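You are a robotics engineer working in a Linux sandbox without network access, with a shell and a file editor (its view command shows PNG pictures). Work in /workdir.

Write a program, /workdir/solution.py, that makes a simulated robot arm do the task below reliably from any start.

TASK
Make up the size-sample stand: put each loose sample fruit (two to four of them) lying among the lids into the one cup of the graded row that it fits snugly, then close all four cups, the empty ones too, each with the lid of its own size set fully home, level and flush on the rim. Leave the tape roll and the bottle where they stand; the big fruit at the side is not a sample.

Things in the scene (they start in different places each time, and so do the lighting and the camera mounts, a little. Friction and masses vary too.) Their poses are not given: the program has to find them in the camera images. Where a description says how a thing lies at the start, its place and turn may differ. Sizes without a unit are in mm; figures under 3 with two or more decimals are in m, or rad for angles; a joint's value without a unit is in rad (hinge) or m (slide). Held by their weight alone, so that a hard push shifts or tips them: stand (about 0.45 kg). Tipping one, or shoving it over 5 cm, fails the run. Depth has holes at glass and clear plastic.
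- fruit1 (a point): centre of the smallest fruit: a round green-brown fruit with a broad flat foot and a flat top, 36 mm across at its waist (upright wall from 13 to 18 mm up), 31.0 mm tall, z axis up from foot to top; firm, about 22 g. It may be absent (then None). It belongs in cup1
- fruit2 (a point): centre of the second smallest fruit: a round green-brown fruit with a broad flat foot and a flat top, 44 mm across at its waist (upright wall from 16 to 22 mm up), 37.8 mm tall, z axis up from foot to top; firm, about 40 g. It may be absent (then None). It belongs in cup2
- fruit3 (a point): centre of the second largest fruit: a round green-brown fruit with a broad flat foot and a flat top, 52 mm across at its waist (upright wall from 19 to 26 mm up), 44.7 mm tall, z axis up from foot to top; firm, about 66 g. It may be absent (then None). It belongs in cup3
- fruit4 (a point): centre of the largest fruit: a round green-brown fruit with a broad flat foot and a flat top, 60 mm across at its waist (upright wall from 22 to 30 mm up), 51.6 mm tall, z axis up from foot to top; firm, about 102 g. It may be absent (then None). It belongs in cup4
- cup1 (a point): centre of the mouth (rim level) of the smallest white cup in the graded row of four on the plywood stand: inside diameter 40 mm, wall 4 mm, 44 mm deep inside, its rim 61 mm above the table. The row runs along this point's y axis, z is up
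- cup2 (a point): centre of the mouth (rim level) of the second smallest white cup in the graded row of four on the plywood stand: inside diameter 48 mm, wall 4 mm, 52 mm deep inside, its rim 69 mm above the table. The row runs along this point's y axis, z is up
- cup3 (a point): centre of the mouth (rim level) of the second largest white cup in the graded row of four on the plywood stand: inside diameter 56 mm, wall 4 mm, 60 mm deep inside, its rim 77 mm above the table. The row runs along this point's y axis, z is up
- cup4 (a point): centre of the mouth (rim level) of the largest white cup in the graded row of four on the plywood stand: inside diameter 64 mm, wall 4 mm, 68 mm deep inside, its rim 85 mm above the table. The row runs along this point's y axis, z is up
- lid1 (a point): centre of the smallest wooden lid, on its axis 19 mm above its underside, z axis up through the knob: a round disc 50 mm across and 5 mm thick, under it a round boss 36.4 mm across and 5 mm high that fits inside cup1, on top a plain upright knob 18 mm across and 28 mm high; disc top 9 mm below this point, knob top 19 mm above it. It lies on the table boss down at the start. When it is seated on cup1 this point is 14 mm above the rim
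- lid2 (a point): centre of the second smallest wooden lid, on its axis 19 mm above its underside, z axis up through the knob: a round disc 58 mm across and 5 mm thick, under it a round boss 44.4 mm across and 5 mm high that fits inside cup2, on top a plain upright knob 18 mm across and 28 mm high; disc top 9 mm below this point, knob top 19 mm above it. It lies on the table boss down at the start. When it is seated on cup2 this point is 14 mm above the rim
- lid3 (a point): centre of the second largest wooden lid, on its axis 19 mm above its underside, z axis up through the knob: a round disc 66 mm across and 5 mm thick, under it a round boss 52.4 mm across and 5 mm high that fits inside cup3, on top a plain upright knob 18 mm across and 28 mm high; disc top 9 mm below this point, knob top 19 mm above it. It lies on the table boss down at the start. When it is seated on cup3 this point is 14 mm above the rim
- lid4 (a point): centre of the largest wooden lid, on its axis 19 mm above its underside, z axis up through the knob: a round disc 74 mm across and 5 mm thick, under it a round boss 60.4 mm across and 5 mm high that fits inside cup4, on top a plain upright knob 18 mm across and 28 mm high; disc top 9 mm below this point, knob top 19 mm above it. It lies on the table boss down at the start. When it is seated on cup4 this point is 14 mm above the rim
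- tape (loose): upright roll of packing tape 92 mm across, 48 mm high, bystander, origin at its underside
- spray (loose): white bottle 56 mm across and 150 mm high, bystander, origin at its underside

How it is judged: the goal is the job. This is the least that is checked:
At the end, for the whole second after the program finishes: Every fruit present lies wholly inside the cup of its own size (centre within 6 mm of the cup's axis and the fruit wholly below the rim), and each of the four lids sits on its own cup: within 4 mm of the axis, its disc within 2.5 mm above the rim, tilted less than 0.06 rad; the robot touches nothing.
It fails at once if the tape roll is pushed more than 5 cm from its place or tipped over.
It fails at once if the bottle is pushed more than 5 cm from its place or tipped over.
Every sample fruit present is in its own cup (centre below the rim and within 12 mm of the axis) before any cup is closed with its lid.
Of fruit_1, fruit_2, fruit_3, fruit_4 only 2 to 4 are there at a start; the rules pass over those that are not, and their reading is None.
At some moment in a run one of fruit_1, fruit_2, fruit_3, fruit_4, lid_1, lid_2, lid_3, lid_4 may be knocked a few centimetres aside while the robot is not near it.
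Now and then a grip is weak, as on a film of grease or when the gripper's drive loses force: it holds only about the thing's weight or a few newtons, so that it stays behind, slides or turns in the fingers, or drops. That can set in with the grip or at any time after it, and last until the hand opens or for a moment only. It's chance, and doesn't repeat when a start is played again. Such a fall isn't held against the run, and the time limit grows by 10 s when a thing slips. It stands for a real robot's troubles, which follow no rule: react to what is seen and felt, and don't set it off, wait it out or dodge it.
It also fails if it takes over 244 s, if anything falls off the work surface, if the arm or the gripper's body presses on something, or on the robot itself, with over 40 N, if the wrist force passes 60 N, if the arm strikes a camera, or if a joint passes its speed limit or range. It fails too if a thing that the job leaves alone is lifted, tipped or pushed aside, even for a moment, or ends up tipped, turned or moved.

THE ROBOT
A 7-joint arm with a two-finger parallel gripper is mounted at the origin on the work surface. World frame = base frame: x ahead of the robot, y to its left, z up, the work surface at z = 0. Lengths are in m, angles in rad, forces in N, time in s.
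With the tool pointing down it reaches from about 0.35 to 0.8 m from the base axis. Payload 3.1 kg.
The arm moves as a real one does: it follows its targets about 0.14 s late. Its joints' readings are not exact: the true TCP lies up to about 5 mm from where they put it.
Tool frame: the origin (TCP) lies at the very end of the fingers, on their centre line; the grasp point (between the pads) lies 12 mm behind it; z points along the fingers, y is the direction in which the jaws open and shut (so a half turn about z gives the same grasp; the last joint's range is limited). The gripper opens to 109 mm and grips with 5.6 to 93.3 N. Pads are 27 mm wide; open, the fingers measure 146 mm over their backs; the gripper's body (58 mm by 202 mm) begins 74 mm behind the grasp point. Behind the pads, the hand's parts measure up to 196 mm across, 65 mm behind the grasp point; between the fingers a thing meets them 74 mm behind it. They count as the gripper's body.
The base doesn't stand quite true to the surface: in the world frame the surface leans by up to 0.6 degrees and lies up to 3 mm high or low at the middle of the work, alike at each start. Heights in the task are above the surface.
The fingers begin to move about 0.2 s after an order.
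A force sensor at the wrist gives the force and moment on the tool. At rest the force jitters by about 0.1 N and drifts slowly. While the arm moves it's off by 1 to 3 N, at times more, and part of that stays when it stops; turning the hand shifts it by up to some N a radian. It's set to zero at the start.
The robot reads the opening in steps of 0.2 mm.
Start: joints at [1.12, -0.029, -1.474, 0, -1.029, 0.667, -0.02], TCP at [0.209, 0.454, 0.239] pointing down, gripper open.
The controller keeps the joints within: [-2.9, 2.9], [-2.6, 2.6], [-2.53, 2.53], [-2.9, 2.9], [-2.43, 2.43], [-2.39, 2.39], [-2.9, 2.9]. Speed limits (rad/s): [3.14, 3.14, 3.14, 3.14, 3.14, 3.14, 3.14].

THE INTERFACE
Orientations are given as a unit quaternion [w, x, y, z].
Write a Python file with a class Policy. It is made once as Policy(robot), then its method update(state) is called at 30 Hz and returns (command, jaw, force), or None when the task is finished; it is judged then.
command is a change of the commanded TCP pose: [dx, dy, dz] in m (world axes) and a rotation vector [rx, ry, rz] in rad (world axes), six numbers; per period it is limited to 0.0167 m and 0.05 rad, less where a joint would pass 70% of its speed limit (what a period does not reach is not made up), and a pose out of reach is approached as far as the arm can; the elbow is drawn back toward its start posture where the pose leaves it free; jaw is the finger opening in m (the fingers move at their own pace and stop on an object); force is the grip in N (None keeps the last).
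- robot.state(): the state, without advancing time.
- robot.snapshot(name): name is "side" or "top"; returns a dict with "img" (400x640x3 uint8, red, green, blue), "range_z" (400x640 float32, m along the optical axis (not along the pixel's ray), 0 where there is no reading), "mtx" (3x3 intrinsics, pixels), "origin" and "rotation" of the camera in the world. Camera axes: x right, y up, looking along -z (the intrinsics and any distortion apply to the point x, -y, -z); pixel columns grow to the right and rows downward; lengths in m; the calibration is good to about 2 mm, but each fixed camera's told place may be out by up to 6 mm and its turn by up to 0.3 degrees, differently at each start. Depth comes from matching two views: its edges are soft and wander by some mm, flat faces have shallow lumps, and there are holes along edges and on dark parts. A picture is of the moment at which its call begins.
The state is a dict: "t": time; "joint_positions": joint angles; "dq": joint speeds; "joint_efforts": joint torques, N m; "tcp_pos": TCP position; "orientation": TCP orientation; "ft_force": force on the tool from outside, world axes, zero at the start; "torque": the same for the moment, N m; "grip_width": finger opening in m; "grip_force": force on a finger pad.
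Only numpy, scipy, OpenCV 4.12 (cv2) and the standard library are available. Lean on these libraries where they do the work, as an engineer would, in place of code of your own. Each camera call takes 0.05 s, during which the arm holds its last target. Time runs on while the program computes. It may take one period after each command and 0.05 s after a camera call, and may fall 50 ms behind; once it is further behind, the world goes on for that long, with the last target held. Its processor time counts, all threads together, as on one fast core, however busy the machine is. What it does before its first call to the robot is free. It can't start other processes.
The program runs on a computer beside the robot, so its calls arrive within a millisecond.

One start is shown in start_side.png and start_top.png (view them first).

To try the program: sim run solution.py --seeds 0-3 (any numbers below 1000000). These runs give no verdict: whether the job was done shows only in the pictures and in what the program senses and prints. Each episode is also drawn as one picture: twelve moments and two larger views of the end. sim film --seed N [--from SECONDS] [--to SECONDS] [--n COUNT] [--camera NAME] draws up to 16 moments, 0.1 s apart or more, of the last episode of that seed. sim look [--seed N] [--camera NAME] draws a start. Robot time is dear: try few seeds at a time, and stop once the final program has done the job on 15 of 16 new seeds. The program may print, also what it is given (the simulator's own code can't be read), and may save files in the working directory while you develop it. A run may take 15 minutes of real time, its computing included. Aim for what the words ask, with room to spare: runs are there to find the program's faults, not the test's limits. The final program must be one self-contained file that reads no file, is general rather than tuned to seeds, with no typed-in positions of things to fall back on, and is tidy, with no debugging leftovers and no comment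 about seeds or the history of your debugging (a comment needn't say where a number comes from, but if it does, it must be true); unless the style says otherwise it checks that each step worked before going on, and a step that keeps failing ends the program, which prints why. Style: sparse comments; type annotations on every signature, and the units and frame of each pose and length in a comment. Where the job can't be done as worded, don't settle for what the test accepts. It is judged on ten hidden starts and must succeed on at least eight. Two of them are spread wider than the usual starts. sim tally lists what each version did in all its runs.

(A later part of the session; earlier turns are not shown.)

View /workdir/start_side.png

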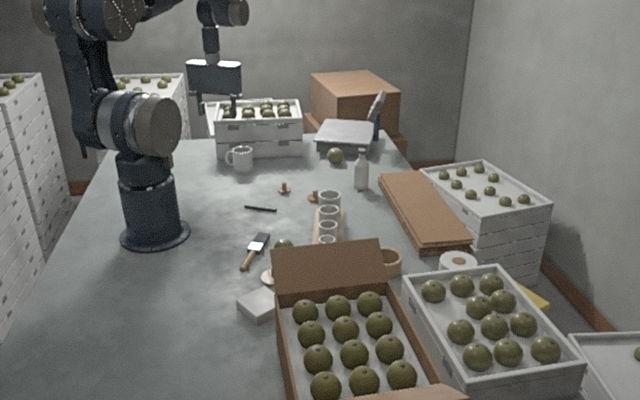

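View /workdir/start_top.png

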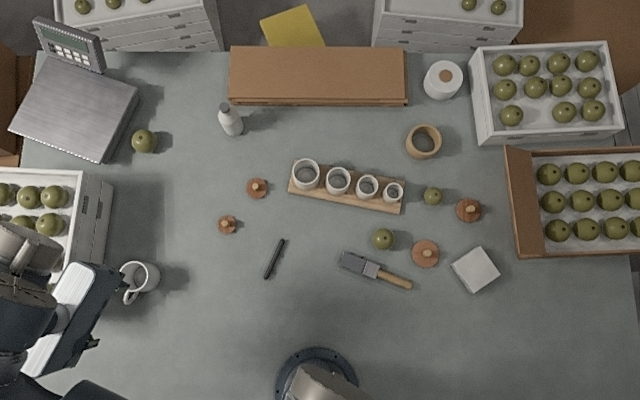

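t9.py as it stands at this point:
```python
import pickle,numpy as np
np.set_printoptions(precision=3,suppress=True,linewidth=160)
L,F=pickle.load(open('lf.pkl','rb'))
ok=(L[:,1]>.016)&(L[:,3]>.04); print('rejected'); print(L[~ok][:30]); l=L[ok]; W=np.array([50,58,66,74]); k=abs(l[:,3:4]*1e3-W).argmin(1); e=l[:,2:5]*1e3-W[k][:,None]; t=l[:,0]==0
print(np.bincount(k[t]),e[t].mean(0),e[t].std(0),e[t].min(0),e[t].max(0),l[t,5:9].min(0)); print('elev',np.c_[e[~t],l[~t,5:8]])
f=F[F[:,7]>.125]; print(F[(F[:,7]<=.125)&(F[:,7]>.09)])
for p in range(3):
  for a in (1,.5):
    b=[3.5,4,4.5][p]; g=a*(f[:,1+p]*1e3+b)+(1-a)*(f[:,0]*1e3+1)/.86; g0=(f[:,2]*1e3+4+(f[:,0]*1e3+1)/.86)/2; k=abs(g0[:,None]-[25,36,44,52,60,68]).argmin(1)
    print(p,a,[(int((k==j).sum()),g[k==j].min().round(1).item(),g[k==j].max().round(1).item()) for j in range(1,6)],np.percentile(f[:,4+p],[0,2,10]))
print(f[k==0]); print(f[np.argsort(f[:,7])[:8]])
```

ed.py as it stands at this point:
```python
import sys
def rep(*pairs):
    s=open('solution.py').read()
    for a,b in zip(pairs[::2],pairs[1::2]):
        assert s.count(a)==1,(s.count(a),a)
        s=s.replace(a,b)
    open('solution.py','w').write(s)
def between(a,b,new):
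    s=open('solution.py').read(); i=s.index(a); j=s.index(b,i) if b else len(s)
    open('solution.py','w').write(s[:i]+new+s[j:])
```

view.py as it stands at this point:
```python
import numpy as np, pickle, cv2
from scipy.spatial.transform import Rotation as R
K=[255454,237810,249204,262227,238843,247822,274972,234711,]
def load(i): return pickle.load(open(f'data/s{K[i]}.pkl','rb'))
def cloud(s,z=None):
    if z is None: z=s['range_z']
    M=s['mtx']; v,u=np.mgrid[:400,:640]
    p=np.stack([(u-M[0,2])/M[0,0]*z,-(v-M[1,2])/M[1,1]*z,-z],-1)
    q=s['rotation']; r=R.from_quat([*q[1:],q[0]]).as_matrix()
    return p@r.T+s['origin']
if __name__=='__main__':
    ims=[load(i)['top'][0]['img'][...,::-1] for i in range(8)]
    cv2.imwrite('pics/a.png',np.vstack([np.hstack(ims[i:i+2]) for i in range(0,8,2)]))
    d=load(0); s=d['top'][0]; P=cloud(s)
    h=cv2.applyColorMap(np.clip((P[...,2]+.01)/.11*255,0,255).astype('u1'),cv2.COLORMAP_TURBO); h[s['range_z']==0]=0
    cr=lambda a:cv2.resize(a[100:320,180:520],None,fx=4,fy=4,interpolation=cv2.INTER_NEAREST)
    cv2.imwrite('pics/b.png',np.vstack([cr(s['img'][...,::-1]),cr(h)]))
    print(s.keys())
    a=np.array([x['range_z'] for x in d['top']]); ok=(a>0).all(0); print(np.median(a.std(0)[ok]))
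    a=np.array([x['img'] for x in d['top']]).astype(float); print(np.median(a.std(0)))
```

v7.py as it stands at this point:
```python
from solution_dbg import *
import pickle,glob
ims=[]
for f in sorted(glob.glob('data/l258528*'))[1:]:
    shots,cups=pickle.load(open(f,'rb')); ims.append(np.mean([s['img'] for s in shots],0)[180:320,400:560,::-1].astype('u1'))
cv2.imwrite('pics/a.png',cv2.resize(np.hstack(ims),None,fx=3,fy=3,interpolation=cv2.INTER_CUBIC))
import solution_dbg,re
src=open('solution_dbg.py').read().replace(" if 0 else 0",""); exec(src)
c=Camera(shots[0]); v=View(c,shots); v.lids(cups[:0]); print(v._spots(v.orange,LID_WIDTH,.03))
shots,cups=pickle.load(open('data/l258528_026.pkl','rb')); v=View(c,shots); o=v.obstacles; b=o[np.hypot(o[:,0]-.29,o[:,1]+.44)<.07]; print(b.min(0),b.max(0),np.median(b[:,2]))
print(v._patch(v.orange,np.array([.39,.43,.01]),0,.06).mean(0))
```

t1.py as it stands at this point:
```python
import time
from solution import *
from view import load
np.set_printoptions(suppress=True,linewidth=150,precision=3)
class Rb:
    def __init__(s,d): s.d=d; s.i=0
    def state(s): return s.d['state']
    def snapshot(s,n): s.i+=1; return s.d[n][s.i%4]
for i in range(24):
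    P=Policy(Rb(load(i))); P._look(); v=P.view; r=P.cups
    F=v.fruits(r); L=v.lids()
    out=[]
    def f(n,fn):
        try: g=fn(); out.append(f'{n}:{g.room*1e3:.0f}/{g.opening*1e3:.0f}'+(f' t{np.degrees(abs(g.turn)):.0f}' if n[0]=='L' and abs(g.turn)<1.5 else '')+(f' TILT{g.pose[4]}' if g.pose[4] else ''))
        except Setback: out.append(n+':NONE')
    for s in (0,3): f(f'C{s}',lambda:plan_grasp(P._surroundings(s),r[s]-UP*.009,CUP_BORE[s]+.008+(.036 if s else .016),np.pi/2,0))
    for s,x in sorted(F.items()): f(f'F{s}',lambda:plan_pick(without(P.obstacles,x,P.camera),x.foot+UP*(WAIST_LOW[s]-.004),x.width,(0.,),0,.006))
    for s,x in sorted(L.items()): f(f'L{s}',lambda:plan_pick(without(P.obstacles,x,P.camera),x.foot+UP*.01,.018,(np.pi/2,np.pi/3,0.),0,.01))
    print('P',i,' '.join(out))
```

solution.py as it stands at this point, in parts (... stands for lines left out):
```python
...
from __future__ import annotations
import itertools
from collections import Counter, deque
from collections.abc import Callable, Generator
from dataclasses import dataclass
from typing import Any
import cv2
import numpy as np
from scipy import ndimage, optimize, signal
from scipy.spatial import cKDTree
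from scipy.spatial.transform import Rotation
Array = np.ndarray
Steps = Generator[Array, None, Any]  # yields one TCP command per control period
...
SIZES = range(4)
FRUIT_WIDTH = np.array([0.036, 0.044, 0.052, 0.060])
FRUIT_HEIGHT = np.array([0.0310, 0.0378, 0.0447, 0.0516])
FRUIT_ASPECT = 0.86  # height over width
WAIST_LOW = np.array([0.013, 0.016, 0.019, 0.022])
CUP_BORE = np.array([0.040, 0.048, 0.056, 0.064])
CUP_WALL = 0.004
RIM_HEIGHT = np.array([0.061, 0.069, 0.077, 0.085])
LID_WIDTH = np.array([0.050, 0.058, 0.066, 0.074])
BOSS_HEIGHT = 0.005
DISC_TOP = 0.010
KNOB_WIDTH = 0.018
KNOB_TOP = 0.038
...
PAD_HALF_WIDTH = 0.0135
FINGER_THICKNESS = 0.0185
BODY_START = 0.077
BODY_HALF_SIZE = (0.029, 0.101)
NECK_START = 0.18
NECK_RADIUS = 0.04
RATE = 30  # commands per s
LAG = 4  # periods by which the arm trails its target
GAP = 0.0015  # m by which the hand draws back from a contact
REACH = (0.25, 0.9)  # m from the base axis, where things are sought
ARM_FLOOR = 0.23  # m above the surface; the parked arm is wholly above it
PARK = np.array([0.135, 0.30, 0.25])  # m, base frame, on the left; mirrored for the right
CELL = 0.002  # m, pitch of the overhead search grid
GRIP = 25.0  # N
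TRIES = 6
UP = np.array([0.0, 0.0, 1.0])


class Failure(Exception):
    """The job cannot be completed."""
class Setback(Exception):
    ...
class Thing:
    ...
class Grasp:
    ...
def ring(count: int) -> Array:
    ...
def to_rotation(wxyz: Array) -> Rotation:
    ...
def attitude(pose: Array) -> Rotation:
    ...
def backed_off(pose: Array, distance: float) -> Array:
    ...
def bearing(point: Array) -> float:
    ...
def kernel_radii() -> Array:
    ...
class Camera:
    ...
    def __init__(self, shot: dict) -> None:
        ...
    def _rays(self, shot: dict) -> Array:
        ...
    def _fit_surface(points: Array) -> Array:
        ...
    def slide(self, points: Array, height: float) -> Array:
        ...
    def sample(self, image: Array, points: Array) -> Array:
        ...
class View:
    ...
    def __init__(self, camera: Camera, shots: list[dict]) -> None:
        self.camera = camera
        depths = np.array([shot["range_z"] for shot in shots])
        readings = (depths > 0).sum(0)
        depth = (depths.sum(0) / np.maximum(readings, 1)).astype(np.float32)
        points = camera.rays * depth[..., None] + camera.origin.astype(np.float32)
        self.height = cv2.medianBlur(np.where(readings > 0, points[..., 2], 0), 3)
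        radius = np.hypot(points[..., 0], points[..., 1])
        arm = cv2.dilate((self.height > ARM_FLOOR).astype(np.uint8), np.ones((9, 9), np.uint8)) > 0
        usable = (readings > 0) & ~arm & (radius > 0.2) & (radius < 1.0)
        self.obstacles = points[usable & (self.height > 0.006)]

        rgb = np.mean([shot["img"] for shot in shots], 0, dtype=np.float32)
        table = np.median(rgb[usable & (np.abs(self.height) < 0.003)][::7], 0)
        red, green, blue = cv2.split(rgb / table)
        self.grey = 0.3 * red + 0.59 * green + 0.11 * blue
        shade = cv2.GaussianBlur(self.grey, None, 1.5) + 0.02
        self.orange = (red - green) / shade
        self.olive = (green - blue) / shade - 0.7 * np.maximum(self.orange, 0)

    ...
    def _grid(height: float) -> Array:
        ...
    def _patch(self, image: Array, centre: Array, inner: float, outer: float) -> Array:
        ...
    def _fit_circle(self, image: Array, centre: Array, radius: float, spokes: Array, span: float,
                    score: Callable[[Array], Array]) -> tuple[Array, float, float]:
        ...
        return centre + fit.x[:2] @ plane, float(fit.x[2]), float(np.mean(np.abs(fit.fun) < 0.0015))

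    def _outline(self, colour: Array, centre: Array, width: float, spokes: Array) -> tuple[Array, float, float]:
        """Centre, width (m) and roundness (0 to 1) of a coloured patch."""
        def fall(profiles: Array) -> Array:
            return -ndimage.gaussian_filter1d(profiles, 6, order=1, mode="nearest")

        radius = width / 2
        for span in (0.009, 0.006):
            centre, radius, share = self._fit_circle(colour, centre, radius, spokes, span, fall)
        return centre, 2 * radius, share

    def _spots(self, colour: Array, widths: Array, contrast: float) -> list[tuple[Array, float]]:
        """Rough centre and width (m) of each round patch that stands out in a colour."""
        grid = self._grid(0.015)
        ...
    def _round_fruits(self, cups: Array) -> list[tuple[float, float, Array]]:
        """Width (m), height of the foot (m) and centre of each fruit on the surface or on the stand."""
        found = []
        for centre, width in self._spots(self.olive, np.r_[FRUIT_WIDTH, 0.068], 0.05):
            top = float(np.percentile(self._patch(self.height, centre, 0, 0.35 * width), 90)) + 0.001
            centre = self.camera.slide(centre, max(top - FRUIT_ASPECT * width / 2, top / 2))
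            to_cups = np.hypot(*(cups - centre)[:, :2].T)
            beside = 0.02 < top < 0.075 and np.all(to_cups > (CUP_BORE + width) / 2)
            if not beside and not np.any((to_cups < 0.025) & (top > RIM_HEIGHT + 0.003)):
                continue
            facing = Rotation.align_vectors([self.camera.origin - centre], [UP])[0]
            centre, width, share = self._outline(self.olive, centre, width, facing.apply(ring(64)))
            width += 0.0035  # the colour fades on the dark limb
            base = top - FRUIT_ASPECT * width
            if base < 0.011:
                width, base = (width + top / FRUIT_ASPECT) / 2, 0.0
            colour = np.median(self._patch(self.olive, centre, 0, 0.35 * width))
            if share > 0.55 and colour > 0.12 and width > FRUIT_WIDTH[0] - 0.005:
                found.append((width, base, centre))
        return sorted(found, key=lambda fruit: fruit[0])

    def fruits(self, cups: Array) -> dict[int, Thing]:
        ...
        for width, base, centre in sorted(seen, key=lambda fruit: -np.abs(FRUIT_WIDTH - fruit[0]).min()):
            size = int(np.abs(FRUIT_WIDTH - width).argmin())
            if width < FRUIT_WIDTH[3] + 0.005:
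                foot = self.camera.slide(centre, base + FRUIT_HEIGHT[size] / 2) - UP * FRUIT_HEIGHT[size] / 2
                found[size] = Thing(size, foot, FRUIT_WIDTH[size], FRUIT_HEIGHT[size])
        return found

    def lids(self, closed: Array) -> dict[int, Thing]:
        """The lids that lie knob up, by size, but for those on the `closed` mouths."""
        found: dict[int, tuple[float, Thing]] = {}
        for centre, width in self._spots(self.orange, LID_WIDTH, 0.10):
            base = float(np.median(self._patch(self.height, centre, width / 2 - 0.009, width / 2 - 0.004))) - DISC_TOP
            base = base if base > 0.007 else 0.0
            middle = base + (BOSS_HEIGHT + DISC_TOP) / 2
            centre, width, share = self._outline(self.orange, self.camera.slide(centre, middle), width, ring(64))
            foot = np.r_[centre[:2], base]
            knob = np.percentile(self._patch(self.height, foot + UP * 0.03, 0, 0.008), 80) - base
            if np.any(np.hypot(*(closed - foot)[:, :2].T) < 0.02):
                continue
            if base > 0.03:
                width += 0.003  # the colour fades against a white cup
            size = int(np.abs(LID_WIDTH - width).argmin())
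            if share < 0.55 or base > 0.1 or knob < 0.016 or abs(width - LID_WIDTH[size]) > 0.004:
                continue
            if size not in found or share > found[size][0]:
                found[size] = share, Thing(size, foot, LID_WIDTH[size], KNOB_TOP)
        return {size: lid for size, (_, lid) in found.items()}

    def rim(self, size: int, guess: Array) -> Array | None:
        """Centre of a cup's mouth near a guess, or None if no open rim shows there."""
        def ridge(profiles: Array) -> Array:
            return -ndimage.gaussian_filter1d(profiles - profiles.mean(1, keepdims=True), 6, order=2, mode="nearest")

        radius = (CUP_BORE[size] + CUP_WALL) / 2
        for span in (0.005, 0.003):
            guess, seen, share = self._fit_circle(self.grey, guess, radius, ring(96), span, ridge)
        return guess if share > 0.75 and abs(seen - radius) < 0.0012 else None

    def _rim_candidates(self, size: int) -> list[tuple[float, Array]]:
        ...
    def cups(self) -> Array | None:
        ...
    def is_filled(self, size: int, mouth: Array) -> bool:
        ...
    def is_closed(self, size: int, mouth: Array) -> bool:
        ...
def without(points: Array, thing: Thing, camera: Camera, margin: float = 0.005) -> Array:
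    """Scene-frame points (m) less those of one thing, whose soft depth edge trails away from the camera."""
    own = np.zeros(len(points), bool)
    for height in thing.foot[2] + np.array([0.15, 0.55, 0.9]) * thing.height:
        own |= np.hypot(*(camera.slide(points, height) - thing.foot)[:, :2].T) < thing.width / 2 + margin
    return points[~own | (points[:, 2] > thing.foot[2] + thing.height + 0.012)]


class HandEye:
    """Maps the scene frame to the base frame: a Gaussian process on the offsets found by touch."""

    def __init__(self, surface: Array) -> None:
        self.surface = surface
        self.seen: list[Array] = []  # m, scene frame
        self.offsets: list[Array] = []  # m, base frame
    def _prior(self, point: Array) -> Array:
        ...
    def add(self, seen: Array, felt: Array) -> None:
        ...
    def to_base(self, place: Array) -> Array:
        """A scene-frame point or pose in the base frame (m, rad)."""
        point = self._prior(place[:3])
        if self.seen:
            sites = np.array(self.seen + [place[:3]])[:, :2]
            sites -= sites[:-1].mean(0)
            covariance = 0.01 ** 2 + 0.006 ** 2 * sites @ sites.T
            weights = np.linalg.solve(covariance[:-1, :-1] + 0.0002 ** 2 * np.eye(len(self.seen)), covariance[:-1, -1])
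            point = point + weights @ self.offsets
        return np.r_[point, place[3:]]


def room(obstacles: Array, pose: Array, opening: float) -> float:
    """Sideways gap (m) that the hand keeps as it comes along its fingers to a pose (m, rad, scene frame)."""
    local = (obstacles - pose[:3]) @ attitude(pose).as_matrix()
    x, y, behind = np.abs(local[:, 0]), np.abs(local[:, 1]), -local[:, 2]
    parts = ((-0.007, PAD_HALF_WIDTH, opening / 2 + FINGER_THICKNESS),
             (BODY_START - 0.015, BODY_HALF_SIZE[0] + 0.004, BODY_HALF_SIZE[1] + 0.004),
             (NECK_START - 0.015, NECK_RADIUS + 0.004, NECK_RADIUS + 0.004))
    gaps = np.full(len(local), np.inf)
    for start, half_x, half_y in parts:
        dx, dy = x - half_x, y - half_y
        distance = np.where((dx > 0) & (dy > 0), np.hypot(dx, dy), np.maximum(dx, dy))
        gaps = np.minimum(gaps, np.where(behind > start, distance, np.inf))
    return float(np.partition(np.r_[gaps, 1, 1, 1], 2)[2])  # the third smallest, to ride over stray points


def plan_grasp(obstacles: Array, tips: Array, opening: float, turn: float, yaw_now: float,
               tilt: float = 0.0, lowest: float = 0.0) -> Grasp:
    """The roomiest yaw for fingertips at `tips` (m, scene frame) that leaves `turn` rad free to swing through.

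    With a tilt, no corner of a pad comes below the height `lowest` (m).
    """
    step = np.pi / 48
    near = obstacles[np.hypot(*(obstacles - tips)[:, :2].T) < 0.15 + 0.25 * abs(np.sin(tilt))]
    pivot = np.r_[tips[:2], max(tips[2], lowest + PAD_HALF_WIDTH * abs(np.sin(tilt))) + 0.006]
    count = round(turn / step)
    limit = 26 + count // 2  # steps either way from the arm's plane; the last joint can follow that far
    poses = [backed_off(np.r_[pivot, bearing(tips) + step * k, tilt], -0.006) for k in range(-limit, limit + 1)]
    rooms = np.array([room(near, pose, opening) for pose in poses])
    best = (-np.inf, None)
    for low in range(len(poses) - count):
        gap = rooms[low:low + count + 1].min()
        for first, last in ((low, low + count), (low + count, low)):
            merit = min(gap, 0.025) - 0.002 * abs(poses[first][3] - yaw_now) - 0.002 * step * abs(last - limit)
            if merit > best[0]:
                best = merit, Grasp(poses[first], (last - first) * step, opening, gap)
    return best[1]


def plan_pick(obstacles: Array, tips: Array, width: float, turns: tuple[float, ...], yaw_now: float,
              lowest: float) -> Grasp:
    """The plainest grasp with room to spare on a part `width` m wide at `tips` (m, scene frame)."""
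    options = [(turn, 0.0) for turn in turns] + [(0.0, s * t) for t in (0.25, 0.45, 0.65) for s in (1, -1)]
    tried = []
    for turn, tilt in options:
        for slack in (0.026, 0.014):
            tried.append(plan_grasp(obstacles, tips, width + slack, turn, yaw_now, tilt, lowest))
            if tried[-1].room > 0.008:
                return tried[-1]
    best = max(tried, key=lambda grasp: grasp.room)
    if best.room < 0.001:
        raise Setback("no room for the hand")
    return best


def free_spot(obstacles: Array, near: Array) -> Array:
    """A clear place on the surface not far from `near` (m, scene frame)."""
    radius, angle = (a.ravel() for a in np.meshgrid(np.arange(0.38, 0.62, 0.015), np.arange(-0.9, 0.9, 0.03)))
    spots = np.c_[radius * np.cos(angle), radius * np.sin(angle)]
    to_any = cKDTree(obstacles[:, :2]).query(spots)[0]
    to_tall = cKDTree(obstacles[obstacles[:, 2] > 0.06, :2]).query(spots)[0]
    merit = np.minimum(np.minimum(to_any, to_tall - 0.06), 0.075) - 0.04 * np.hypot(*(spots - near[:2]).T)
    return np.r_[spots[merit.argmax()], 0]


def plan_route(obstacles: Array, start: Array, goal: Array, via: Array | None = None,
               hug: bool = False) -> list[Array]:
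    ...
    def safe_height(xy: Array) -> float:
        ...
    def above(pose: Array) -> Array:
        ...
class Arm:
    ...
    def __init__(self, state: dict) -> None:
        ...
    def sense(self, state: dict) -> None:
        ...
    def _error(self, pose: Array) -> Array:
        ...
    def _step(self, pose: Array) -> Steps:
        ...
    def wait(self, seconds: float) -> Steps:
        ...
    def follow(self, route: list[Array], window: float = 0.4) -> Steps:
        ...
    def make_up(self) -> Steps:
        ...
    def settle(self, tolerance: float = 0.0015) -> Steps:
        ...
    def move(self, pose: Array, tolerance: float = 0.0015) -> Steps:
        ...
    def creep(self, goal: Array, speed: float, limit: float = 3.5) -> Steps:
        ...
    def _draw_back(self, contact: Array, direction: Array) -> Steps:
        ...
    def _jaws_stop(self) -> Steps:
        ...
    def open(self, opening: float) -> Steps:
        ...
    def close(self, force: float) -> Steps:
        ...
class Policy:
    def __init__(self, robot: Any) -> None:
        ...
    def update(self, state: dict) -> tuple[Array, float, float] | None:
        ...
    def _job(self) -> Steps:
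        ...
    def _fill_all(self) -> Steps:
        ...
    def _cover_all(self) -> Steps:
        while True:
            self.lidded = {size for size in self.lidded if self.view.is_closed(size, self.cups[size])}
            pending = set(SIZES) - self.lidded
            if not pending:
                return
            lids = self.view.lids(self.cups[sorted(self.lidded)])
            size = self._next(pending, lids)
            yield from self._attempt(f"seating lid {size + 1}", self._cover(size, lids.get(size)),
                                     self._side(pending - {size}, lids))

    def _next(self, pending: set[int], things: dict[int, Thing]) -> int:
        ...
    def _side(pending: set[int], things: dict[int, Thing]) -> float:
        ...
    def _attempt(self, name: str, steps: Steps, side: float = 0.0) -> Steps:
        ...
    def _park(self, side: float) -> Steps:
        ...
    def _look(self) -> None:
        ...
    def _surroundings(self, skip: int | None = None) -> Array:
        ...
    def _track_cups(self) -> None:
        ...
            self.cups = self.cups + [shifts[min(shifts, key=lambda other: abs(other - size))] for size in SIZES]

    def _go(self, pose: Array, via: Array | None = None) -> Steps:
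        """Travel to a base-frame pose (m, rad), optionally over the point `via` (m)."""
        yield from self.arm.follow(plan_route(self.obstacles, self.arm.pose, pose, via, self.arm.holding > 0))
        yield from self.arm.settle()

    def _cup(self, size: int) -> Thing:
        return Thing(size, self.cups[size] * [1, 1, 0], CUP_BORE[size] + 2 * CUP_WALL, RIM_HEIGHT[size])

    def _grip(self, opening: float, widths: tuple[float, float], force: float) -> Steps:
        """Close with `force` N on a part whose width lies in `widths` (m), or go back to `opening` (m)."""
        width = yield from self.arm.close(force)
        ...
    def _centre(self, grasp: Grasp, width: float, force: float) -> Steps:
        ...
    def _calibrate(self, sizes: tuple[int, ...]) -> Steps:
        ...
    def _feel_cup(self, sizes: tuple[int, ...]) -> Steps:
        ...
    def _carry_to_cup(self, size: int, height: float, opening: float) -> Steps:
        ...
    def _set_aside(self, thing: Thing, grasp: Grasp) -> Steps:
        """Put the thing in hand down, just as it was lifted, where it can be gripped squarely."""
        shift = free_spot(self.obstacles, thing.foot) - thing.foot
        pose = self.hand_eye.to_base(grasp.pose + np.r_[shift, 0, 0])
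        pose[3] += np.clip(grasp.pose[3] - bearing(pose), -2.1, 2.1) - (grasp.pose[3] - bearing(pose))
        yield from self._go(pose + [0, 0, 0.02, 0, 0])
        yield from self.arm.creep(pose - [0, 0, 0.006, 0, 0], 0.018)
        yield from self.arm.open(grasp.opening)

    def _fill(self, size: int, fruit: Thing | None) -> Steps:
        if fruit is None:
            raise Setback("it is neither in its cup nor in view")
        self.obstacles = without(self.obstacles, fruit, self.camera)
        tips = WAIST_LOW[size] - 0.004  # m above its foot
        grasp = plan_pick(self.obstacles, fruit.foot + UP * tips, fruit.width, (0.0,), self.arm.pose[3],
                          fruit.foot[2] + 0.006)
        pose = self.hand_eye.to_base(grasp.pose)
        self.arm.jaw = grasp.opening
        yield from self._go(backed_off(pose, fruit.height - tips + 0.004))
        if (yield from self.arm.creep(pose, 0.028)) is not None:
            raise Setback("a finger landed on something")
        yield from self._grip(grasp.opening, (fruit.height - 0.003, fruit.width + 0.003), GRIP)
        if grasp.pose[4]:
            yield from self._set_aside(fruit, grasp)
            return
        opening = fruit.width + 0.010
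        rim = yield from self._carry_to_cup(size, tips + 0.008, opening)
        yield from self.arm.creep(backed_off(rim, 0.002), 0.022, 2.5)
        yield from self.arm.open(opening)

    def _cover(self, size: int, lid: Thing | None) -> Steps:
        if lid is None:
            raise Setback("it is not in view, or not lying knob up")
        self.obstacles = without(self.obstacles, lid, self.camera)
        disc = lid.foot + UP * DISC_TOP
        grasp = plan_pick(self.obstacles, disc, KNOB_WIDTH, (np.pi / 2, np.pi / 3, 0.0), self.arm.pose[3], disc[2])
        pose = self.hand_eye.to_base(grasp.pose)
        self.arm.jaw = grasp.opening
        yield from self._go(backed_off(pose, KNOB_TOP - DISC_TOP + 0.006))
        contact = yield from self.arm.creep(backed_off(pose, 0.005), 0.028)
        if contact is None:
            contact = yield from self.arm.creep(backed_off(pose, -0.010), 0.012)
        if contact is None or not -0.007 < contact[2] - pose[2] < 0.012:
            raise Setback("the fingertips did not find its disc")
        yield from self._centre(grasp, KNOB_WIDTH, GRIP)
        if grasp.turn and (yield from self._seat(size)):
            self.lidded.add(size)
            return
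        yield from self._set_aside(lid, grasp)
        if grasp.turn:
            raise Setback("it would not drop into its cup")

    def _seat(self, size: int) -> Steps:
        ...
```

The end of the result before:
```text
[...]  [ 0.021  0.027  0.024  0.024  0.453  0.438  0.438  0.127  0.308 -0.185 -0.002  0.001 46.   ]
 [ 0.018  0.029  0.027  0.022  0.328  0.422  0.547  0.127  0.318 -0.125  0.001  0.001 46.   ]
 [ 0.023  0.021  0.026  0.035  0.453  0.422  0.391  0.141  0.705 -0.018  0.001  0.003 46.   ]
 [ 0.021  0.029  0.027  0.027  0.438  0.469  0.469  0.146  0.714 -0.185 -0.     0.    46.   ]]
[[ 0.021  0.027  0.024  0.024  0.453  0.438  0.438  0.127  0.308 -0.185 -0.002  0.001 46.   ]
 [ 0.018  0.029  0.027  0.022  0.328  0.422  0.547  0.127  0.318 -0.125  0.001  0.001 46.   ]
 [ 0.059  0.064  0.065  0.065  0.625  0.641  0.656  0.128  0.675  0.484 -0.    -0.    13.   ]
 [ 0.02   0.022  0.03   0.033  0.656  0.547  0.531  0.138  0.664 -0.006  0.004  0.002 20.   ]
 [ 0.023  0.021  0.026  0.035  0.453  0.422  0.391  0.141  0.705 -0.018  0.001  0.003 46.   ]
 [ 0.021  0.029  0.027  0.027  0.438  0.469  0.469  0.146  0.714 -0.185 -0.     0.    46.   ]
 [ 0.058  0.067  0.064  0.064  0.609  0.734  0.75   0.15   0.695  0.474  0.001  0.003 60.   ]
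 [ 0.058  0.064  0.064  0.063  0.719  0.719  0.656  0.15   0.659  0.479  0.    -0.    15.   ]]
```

```bash
cd /workdir; cat >> t9.py <<'E'
print('----'); g=f[:,3]*1e3+4.5; h=(f[:,0]*1e3+1)/.86
print(f[(abs(g-h)>6)&(k>0)]); print(f[(k>0)][np.argsort(f[k>0][:,6])[:6]]); print(l[t][np.argsort(-abs(e[t][:,2]))[:4]]); print(np.abs(f[k>0][:,10:12]).max(0))
print('tops',[(f[k==j,0].min().round(4),f[k==j,0].max().round(4)) for j in range(1,6)]); print(sorted(set(range(64))-set(f[k==5,-1].astype(int))), [i for i in range(64) if ((f[:,-1]==i)&(k>0)&(k<5)).sum()<2])
E
python3 t9.py | sed -n '/----/,$p'
```

```text
----
[[ 0.028  0.035  0.035  0.035  0.906  0.875  0.828  0.188  0.38  -0.294  0.    -0.    15.   ]
 [ 0.066  0.044  0.044  0.044  0.781  0.781  0.609  0.206  0.587  0.097  0.     0.    -1.   ]]
[[ 0.057  0.064  0.064  0.063  0.453  0.562  0.578  0.163  0.693  0.467  0.001 -0.    58.   ]
 [ 0.058  0.064  0.063  0.063  0.594  0.672  0.594  0.291  0.683  0.457  0.001  0.001 -1.   ]
 [ 0.038  0.04   0.04   0.039  0.766  0.734  0.594  0.199  0.433  0.142  0.     0.    25.   ]
 [ 0.054  0.053  0.053  0.054  0.828  0.828  0.594  0.262  0.384  0.446 -0.    -0.    41.   ]
 [ 0.057  0.064  0.063  0.063  0.641  0.625  0.609  0.299  0.643  0.473  0.     0.001 27.   ]
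 [ 0.056  0.063  0.062  0.064  0.609  0.703  0.609  0.289  0.687  0.465  0.001 -0.    31.   ]]
[[ 0.     0.034  0.079  0.079  0.078  0.922  0.844  0.75   0.249  0.372  0.438]
 [ 0.     0.036  0.068  0.068  0.068  0.75   0.766  0.766  0.281  0.574  0.278]
 [ 0.     0.03   0.06   0.06   0.06   0.828  0.766  0.672  0.28   0.488 -0.292]
 [ 0.     0.033  0.052  0.05   0.048  0.719  0.812  0.797  0.191  0.474  0.48 ]]
[0.001 0.005]
tops [(np.float64(0.0258), np.float64(0.035)), (np.float64(0.0339), np.float64(0.0405)), (np.float64(0.0418), np.float64(0.0471)), (np.float64(0.0482), np.float64(0.0656)), (np.float64(0.0554), np.float64(0.061))]
[] []
```

```bash
cd /workdir; cat > e7.py <<'E'
from ed import *
between('    def lids(self','    def rim(self','''    def lids(self, sizes: list[int], closed: Array) -> dict[int, Thing]:
        """The lids of these sizes that lie knob up, by size; those on the `closed` mouths are passed over."""
        seen = []
        for centre, width in self._spots(self.orange, LID_WIDTH, 0.07):
            base = float(np.median(self._patch(self.height, centre, width / 2 - 0.009, width / 2 - 0.004))) - DISC_TOP
            base = base if base > 0.007 else 0.0
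            if base > 0.1:
                continue
            middle = base + (BOSS_HEIGHT + DISC_TOP) / 2
            centre, width, share = self._outline(self.orange, self.camera.slide(centre, middle), width, ring(64))
            foot = np.r_[centre[:2], base]
            knob = np.percentile(self._patch(self.height, foot + UP * 0.03, 0, 0.008), 80) - base
            if share > 0.58 and knob > 0.022 and np.all(np.hypot(*(closed - foot)[:, :2].T) > 0.02):
                seen.append((width, foot))
        misfit = np.abs(np.array([width for width, _ in seen])[:, None] - LID_WIDTH[sizes])
        pairs = zip(*optimize.linear_sum_assignment(np.minimum(misfit, 0.008) ** 2))
        limit = 0.007 if len(seen) >= len(sizes) else 0.004  # m; with all in view their order settles it
        return {sizes[k]: Thing(sizes[k], seen[i][1], LID_WIDTH[sizes[k]], KNOB_TOP)
                for i, k in pairs if misfit[i, k] < limit}

''')
between('def plan_pick','def free_spot','''def load_room(obstacles: Array, pose: Array, thing: Thing) -> float:
    """Gap (m) that a thing keeps as it is drawn out along the fingers from a pose (m, rad, scene frame)."""
    axis = attitude(pose).apply(UP)
    points = obstacles[obstacles[:, 2] > thing.foot[2] + 0.005] - thing.foot
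    now = np.hypot(*points[:, :2].T)
    passing = np.hypot(*(points - axis * points[:, 2:] / axis[2])[:, :2].T)
    return smallest(passing[passing < now - 0.001] - thing.width / 2)


def plan_pick(obstacles: Array, thing: Thing, tips: Array, width: float, turns: tuple[float, ...],
              yaw_now: float, lowest: float) -> Grasp:
    """The plainest grasp with room to spare, else the roomiest, on a part `width` m wide at `tips` (m, scene frame)."""
    options = [(turn, 0.0) for turn in turns] + [(0.0, s * t) for t in (0.2, 0.35, 0.5, 0.65) for s in (1, -1)]
    tried = []
    for turn, tilt in options:
        for slack in (0.026, 0.016):
            tried.append(plan_grasp(obstacles, tips, width + slack, turn, yaw_now, tilt, lowest, thing))
            if tried[-1].room > AMPLE_ROOM:
                return tried[-1]
    best = max(tried, key=lambda grasp: grasp.room - 0.004 * abs(grasp.pose[4]))
    if best.room < 0:
        raise Setback("no room for the hand")
    return best


''')
rep("""        shade = cv2.GaussianBlur(self.grey, None, 1.5) + 0.02
        self.orange = (red - green) / shade
        self.olive = (green - blue) / shade -""","""        self.shade = cv2.GaussianBlur(self.grey, None, 1.5) + 0.02
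        self.orange = (red - green) / self.shade
        self.olive = (green - blue) / self.shade -""",
"""        radius = width / 2
        for span in (0.009, 0.006):
            centre, radius, share = self._fit_circle(colour,""","""        chroma, radius = colour * self.shade, width / 2
        for span in (0.009, 0.006):
            centre, radius, share = self._fit_circle(chroma,""",
"width += 0.0035","width += 0.0045",
"beside = 0.02 < top","beside = 0.024 < top",
"share > 0.55 and colour > 0.12","share > 0.52 and colour > 0.12",
"self.view.lids(self.cups[sorted(self.lidded)])","self.view.lids(sorted(pending), self.cups[sorted(self.lidded)])",
'''def room(obstacles''','''def smallest(gaps: Array) -> float:
    """The third smallest gap (m), so as to ride over stray points."""
    return float(np.partition(np.r_[gaps, 1, 1, 1], 2)[2])


def room(obstacles''',
"return float(np.partition(np.r_[gaps, 1, 1, 1], 2)[2])  # the third smallest, to ride over stray points","return smallest(gaps)",
"local = (obstacles - pose[:3]) @","local = (obstacles + UP * 0.007 - pose[:3]) @",
"    local = (obstacles + UP","    # Depth rounds off top edges, so obstacles are taken to be a little taller than they look.\n    local = (obstacles + UP",
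"parts = ((-0.007,","parts = ((0.0,","BODY_START - 0.015","BODY_START - 0.008","NECK_START - 0.015","NECK_START - 0.008",
"tilt: float = 0.0, lowest: float = 0.0) -> Grasp","tilt: float = 0.0, lowest: float = 0.0, load: Thing | None = None) -> Grasp",
"comes below the height `lowest` (m).","comes below the height `lowest` (m), and the `load` needs a way out too.",
"""    best = (-np.inf, None)
""","""    if tilt and load:
        rooms = np.minimum(rooms, [load_room(near, pose, load) + 0.008 for pose in poses])
    best = (-np.inf, None)
""",
"GRIP = 25.0","AMPLE_ROOM = 0.014  # m between the hand and the nearest obstacle\nGRIP = 25.0",
"plan_pick(self.obstacles, fruit.foot +","plan_pick(self.obstacles, fruit, fruit.foot +",
"""plan_pick(self.obstacles, disc, KNOB_WIDTH, (np.pi / 2, np.pi / 3, 0.0), self.arm.pose[3], disc[2])""",
"""plan_pick(self.obstacles, lid, disc, KNOB_WIDTH, (np.pi / 2, np.pi / 3, 0.0), self.arm.pose[3],
                          disc[2])""",
"""        pose = self.hand_eye.to_base(grasp.pose)
        self.arm.jaw = grasp.opening
        yield from self._go(backed_off(pose, fruit.height - tips + 0.004))
""","""        pose = yield from self._approach(grasp, fruit.height - tips + 0.004)
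""",
"""        pose = self.hand_eye.to_base(grasp.pose)
        self.arm.jaw = grasp.opening
        yield from self._go(backed_off(pose, KNOB_TOP - DISC_TOP + 0.006))
""","""        pose = yield from self._approach(grasp, KNOB_TOP - DISC_TOP + 0.006)
""",
"""    def _cup(self""",'''    def _approach(self, grasp: Grasp, distance: float) -> Steps:
        """Stop `distance` m short of a grasp and give its pose (m, rad, base frame).

        A fast arm strays some mm from its path, so the last stretch is slow where room is scarce.
        """
        pose = self.hand_eye.to_base(grasp.pose)
        self.arm.jaw = grasp.opening
        slow = 0.05 if grasp.pose[4] or grasp.room < 1.5 * AMPLE_ROOM else 0.0  # m
        yield from self._go(backed_off(pose, distance + slow))
        if slow and (yield from self.arm.creep(backed_off(pose, distance), 0.04)) is not None:
            raise Setback("the hand met something on its way in")
        return pose

    def _cup(self''',
"""        yield from self.arm.follow(plan_route(self.obstacles, self.arm.pose, pose, via, self.arm.holding > 0))
""","""        hug = self.arm.holding > 0 and not pose[4]
        yield from self.arm.follow(plan_route(self.obstacles, self.arm.pose, pose, via, hug))
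""",
"""        pose[3] += np.clip(grasp.pose[3] - bearing(pose), -2.1, 2.1) - (grasp.pose[3] - bearing(pose))
""","""        pose[3] = np.clip(pose[3], bearing(pose) - 2.1, bearing(pose) + 2.1)
        if pose[4]:
            yield from self.arm.follow([self.arm.pose, backed_off(self.arm.pose, 0.04)], 0.8)
""",
"""            sites = np.array(self.seen + [place[:3]])[:, :2]
            sites -= sites[:-1].mean(0)
            covariance = 0.01 ** 2 + 0.006 ** 2 * sites @ sites.T
            weights = np.linalg.solve(covariance[:-1, :-1] + 0.0002 ** 2 * np.eye(len(self.seen)), covariance[:-1, -1])
            point = point + weights @ self.offsets
""","""            sites = np.array(self.seen + [place[:3]]) @ [1, 1j, 0]
            sites -= sites[:-1].mean()
            covariance = 0.01 ** 2 + 0.005 ** 2 * np.outer(sites.conj(), sites)
            noise = 0.0003 ** 2 * np.eye(len(self.seen))
            weights = np.linalg.solve(covariance[:-1, :-1] + noise, covariance[:-1, -1])
            shift = weights @ self.offsets @ [1, 1j, 0]
            point = point + [shift.real, shift.imag, weights.real @ self.offsets @ UP]
""",
'''"""Maps the scene frame to the base frame: a Gaussian process on the offsets found by touch."""''',
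'''"""Maps the scene frame to the base frame by a regularised fit to the offsets found by touch.

    With x + iy as a complex number, a linear fit is a shift, a turn and a change of scale.
    """''',
)
E
python3 e7.py; cat > t1.py <<'E'
import time,pickle
from solution import *
from view import load
np.set_printoptions(suppress=True,linewidth=150,precision=4)
h=HandEye(np.zeros(3)); T=lambda p:Rotation.from_euler('z',.006).apply(p)*[1.003,1.003,1]+[.004,-.008,.003*p[1]]
for p in ([.62,.1,.085],[.6,-.14,.06]): h.add(np.array(p),T(np.array(p)))
for p in ([.38,-.45,0],[.4,.4,0],[.61,0,.07]): print((h.to_base(np.array(p))-T(np.array(p)))*1e3,(T(np.array(p))-p)*1e3)
class Rb:
    def __init__(s,d): s.d=d; s.i=0
    def state(s): return load(0)['state']
    def snapshot(s,n): s.i+=1; return s.d[s.i%3]
for i in list(range(64))+[103]:
    P=Policy(Rb(load(i)['top'] if i<100 else pickle.load(open('data/l258528_026.pkl','rb'))[0])); P._look(); v=P.view; r=P.cups
    F=v.fruits(r); L=v.lids([0,1,2,3],r[:0])
    out=[]
    def f(n,fn):
        t=time.process_time()
        try: g=fn(); out.append(f'{n}'+(f':{g.room*1e3:.0f}' if g.room<(.015 if n[0]!='C' else .011 if n=='C3' else .005) else '')+(f'/t{np.degrees(abs(g.turn)):.0f}' if n[0]=='L' and abs(g.turn)<1.5 else '')+(f'/T{g.pose[4]}' if g.pose[4] else '')+(f'({time.process_time()-t:.1f}s)' if time.process_time()-t>1 else ''))
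        except Setback: out.append(n+':NONE')
    for s in (0,3): f(f'C{s}',lambda:plan_grasp(P._surroundings(s),r[s]-UP*.009,CUP_BORE[s]+.008+(.036 if s else .016),np.pi/2,0))
    for s,x in sorted(F.items()): f(f'F{s}',lambda:plan_pick(without(P.obstacles,x,P.camera),x,x.foot+UP*(WAIST_LOW[s]-.004),x.width,(0.,),0,.006))
    ob=P.obstacles
    for x in F.values(): ob=without(ob,x,P.camera,.009)
    for s,x in sorted(L.items()): f(f'L{s}',lambda:plan_pick(without(ob,x,P.camera),x,x.foot+UP*.01,.018,(np.pi/2,np.pi/3,0.),0,.01))
    print(i,len(F),len(L),' '.join(out))
E
OMP_NUM_THREADS=1 python3 t1.py
```

```text
[-0.2127  0.2964  0.0996] [ 7.8412 -7.055  -1.35  ]
[ 0.3456  0.0032 -0.1932] [ 2.7856 -4.4     1.2   ]
[ 0.0106 -0.0046 -0.007 ] [ 5.819 -4.329  0.   ]
0 4 4 C0 C3 F0 F1 F2 F3/T-0.2 L0 L1 L2/t60 L3
1 3 4 C0 C3:5 F0/T-0.5(1.2s) F1:15/T0.2 F3 L0 L1 L2/t0 L3
2 3 4 C0 C3 F0 F2 F3 L0/t0/T-0.2 L1 L2/t60 L3
3 4 4 C0 C3 F0 F1 F2 F3 L0 L1 L2 L3/t0
4 4 4 C0 C3 F0 F1/T-0.2 F2 F3 L0 L1 L2 L3
5 4 4 C0 C3 F0 F1 F2 F3/T-0.5(1.1s) L0/t0 L1 L2 L3
6 4 4 C0 C3 F0/T0.35 F1 F2 F3 L0/t0/T-0.5(1.4s) L1 L2 L3
7 4 4 C0 C3 F0 F1:15 F2 F3 L0 L1 L2 L3
8 3 4 C0 C3:-6 F1 F2/T-0.5(1.1s) F3 L0 L1 L2 L3
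9 3 4 C0 C3 F0 F2/T0.2 F3 L0 L1 L2 L3
10 3 4 C0 C3 F0 F1/T0.2 F2 L0 L1 L2 L3/t60
11 2 4 C0 C3 F1 F2 L0 L1 L2/t0/T-0.2 L3
12 3 4 C0 C3 F1 F2/T-0.35 F3 L0 L1 L2 L3
13 3 4 C0 C3 F0 F2 F3 L0 L1 L2 L3/t0
14 4 4 C0 C3 F0 F1 F2 F3 L0 L1 L2/t0/T-0.35 L3/t60
15 4 4 C0 C3 F0 F1/T0.2 F2 F3 L0 L1/t0/T-0.2 L2 L3/t0/T-0.2
16 4 4 C0 C3 F0 F1 F2 F3 L0 L1:15/t0/T0.2 L2 L3
17 4 4 C0 C3 F0 F1 F2 F3 L0 L1 L2 L3
18 4 4 C0 C3 F0 F1 F2/T-0.2 F3 L0 L1/t0 L2 L3
19 4 4 C0 C3 F0 F1 F2 F3 L0 L1 L2/t0 L3/t60
20 2 4 C0 C3 F0 F2 L0 L1 L2/t0 L3
21 2 4 C0 C3 F0/T-0.5(1.2s) F3 L0/t0/T-0.2 L1 L2 L3
22 4 4 C0 C3 F0/T-0.2 F1 F2 F3 L0/t0 L1 L2 L3
23 2 4 C0 C3 F1 F2 L0 L1 L2/t60 L3/t0/T-0.2
24 2 4 C0 C3 F1 F2/T-0.5(1.1s) L0 L1 L2/t0 L3
25 4 4 C0 C3 F0 F1:14 F2 F3/T-0.2 L0/t60 L1/t0 L2/t0/T-0.2 L3
26 2 4 C0 C3 F0/T0.35 F3 L0/t60 L1 L2 L3/t0
27 4 4 C0 C3 F0 F1 F2 F3 L0 L1/t0/T-0.35 L2 L3
28 3 4 C0 C3 F0 F1 F3 L0 L1 L2 L3/t0/T-0.2
29 4 4 C0 C3 F0 F1/T0.2 F2 F3 L0 L1/t0/T-0.5(1.4s) L2:14/t0 L3
30 2 4 C0 C3 F0 F1 L0 L1 L2 L3/t60
31 3 4 C0 C3 F1 F2 F3 L0/t0/T-0.2 L1 L2 L3
32 3 4 C0 C3:1 F0 F2 F3 L0 L1 L2 L3/t0/T-0.35
33 2 4 C0 C3 F1 F2 L0 L1 L2 L3
34 3 4 C0 C3 F0 F1:14 F2 L0 L1 L2 L3
35 2 4 C0 C3:11 F1/T-0.2 F3 L0 L1 L2 L3
36 3 4 C0 C3 F0 F1 F2 L0 L1 L2/t60 L3
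37 2 4 C0 C3 F2 F3 L0 L1 L2 L3
38 4 4 C0 C3 F0 F1/T0.2 F2 F3 L0 L1 L2 L3
39 3 4 C0 C3 F0 F1/T0.2 F3 L0/t0/T-0.35 L1 L2 L3/t60
40 4 4 C0 C3 F0 F1 F2 F3 L0 L1 L2 L3
41 4 4 C0 C3 F0 F1 F2 F3 L0 L1 L2 L3
42 2 4 C0 C3 F0 F3 L0/t0/T-0.35 L1 L2 L3
43 3 4 C0 C3 F1 F2 F3 L0/t0 L1 L2/t0 L3
44 2 4 C0 C3 F1/T0.35 F3 L0/t60 L1 L2 L3
45 2 4 C0 C3:1 F0 F3 L0 L1 L2 L3
46 2 4 C0 C3 F0 F1 L0/t0/T-0.5(1.2s) L1 L2 L3
47 2 4 C0 C3 F2 F3 L0/t0/T-0.2 L1 L2 L3
48 3 4 C0 C3 F0/T0.35 F2 F3 L0/t60 L1 L2 L3/t0
49 3 4 C0 C3 F0 F1/T-0.2 F2 L0 L1 L2 L3
50 4 4 C0 C3 F0 F1 F2 F3 L0 L1 L2 L3
51 2 4 C0 C3 F1 F3 L0/t0 L1/t0/T0.2 L2 L3
52 2 4 C0 C3 F1/T-0.2 F2 L0 L1 L2/t60 L3
53 3 4 C0 C3:6 F1 F2 F3 L0/t0/T-0.2 L1 L2 L3
54 4 4 C0 C3 F0 F1 F2 F3 L0/t60 L1/t60 L2 L3
55 4 4 C0 C3 F0 F1 F2 F3 L0 L1:14 L2/t0 L3/t0/T-0.2
56 3 4 C0 C3 F0 F1:15/T0.2 F2 L0 L1/t0/T-0.2 L2 L3
57 3 4 C0 C3 F0/T-0.35 F1/T0.2 F2 L0 L1 L2/t60 L3
58 2 4 C0 C3 F1 F3 L0 L1 L2 L3
59 4 4 C0 C3 F0/T-0.35 F1/T0.2 F2 F3 L0 L1/t0/T-0.2 L2 L3:15
60 3 4 C0 C3 F0 F2 F3 L0 L1/t0/T-0.2 L2 L3
61 4 4 C0 C3 F0 F1/T-0.2 F2 F3/T-0.2 L0/t0 L1 L2 L3
62 3 4 C0 C3 F0/T-0.2 F2 F3 L0 L1 L2/t0 L3
63 4 4 C0 C3 F0 F1 F2 F3 L0 L1 L2/t0/T-0.2 L3
103 4 4 C0 C3 F0:12/T-0.65(1.5s) F1:15/T0.2 F2 F3 L0 L1 L2/t0 L3/t60
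```

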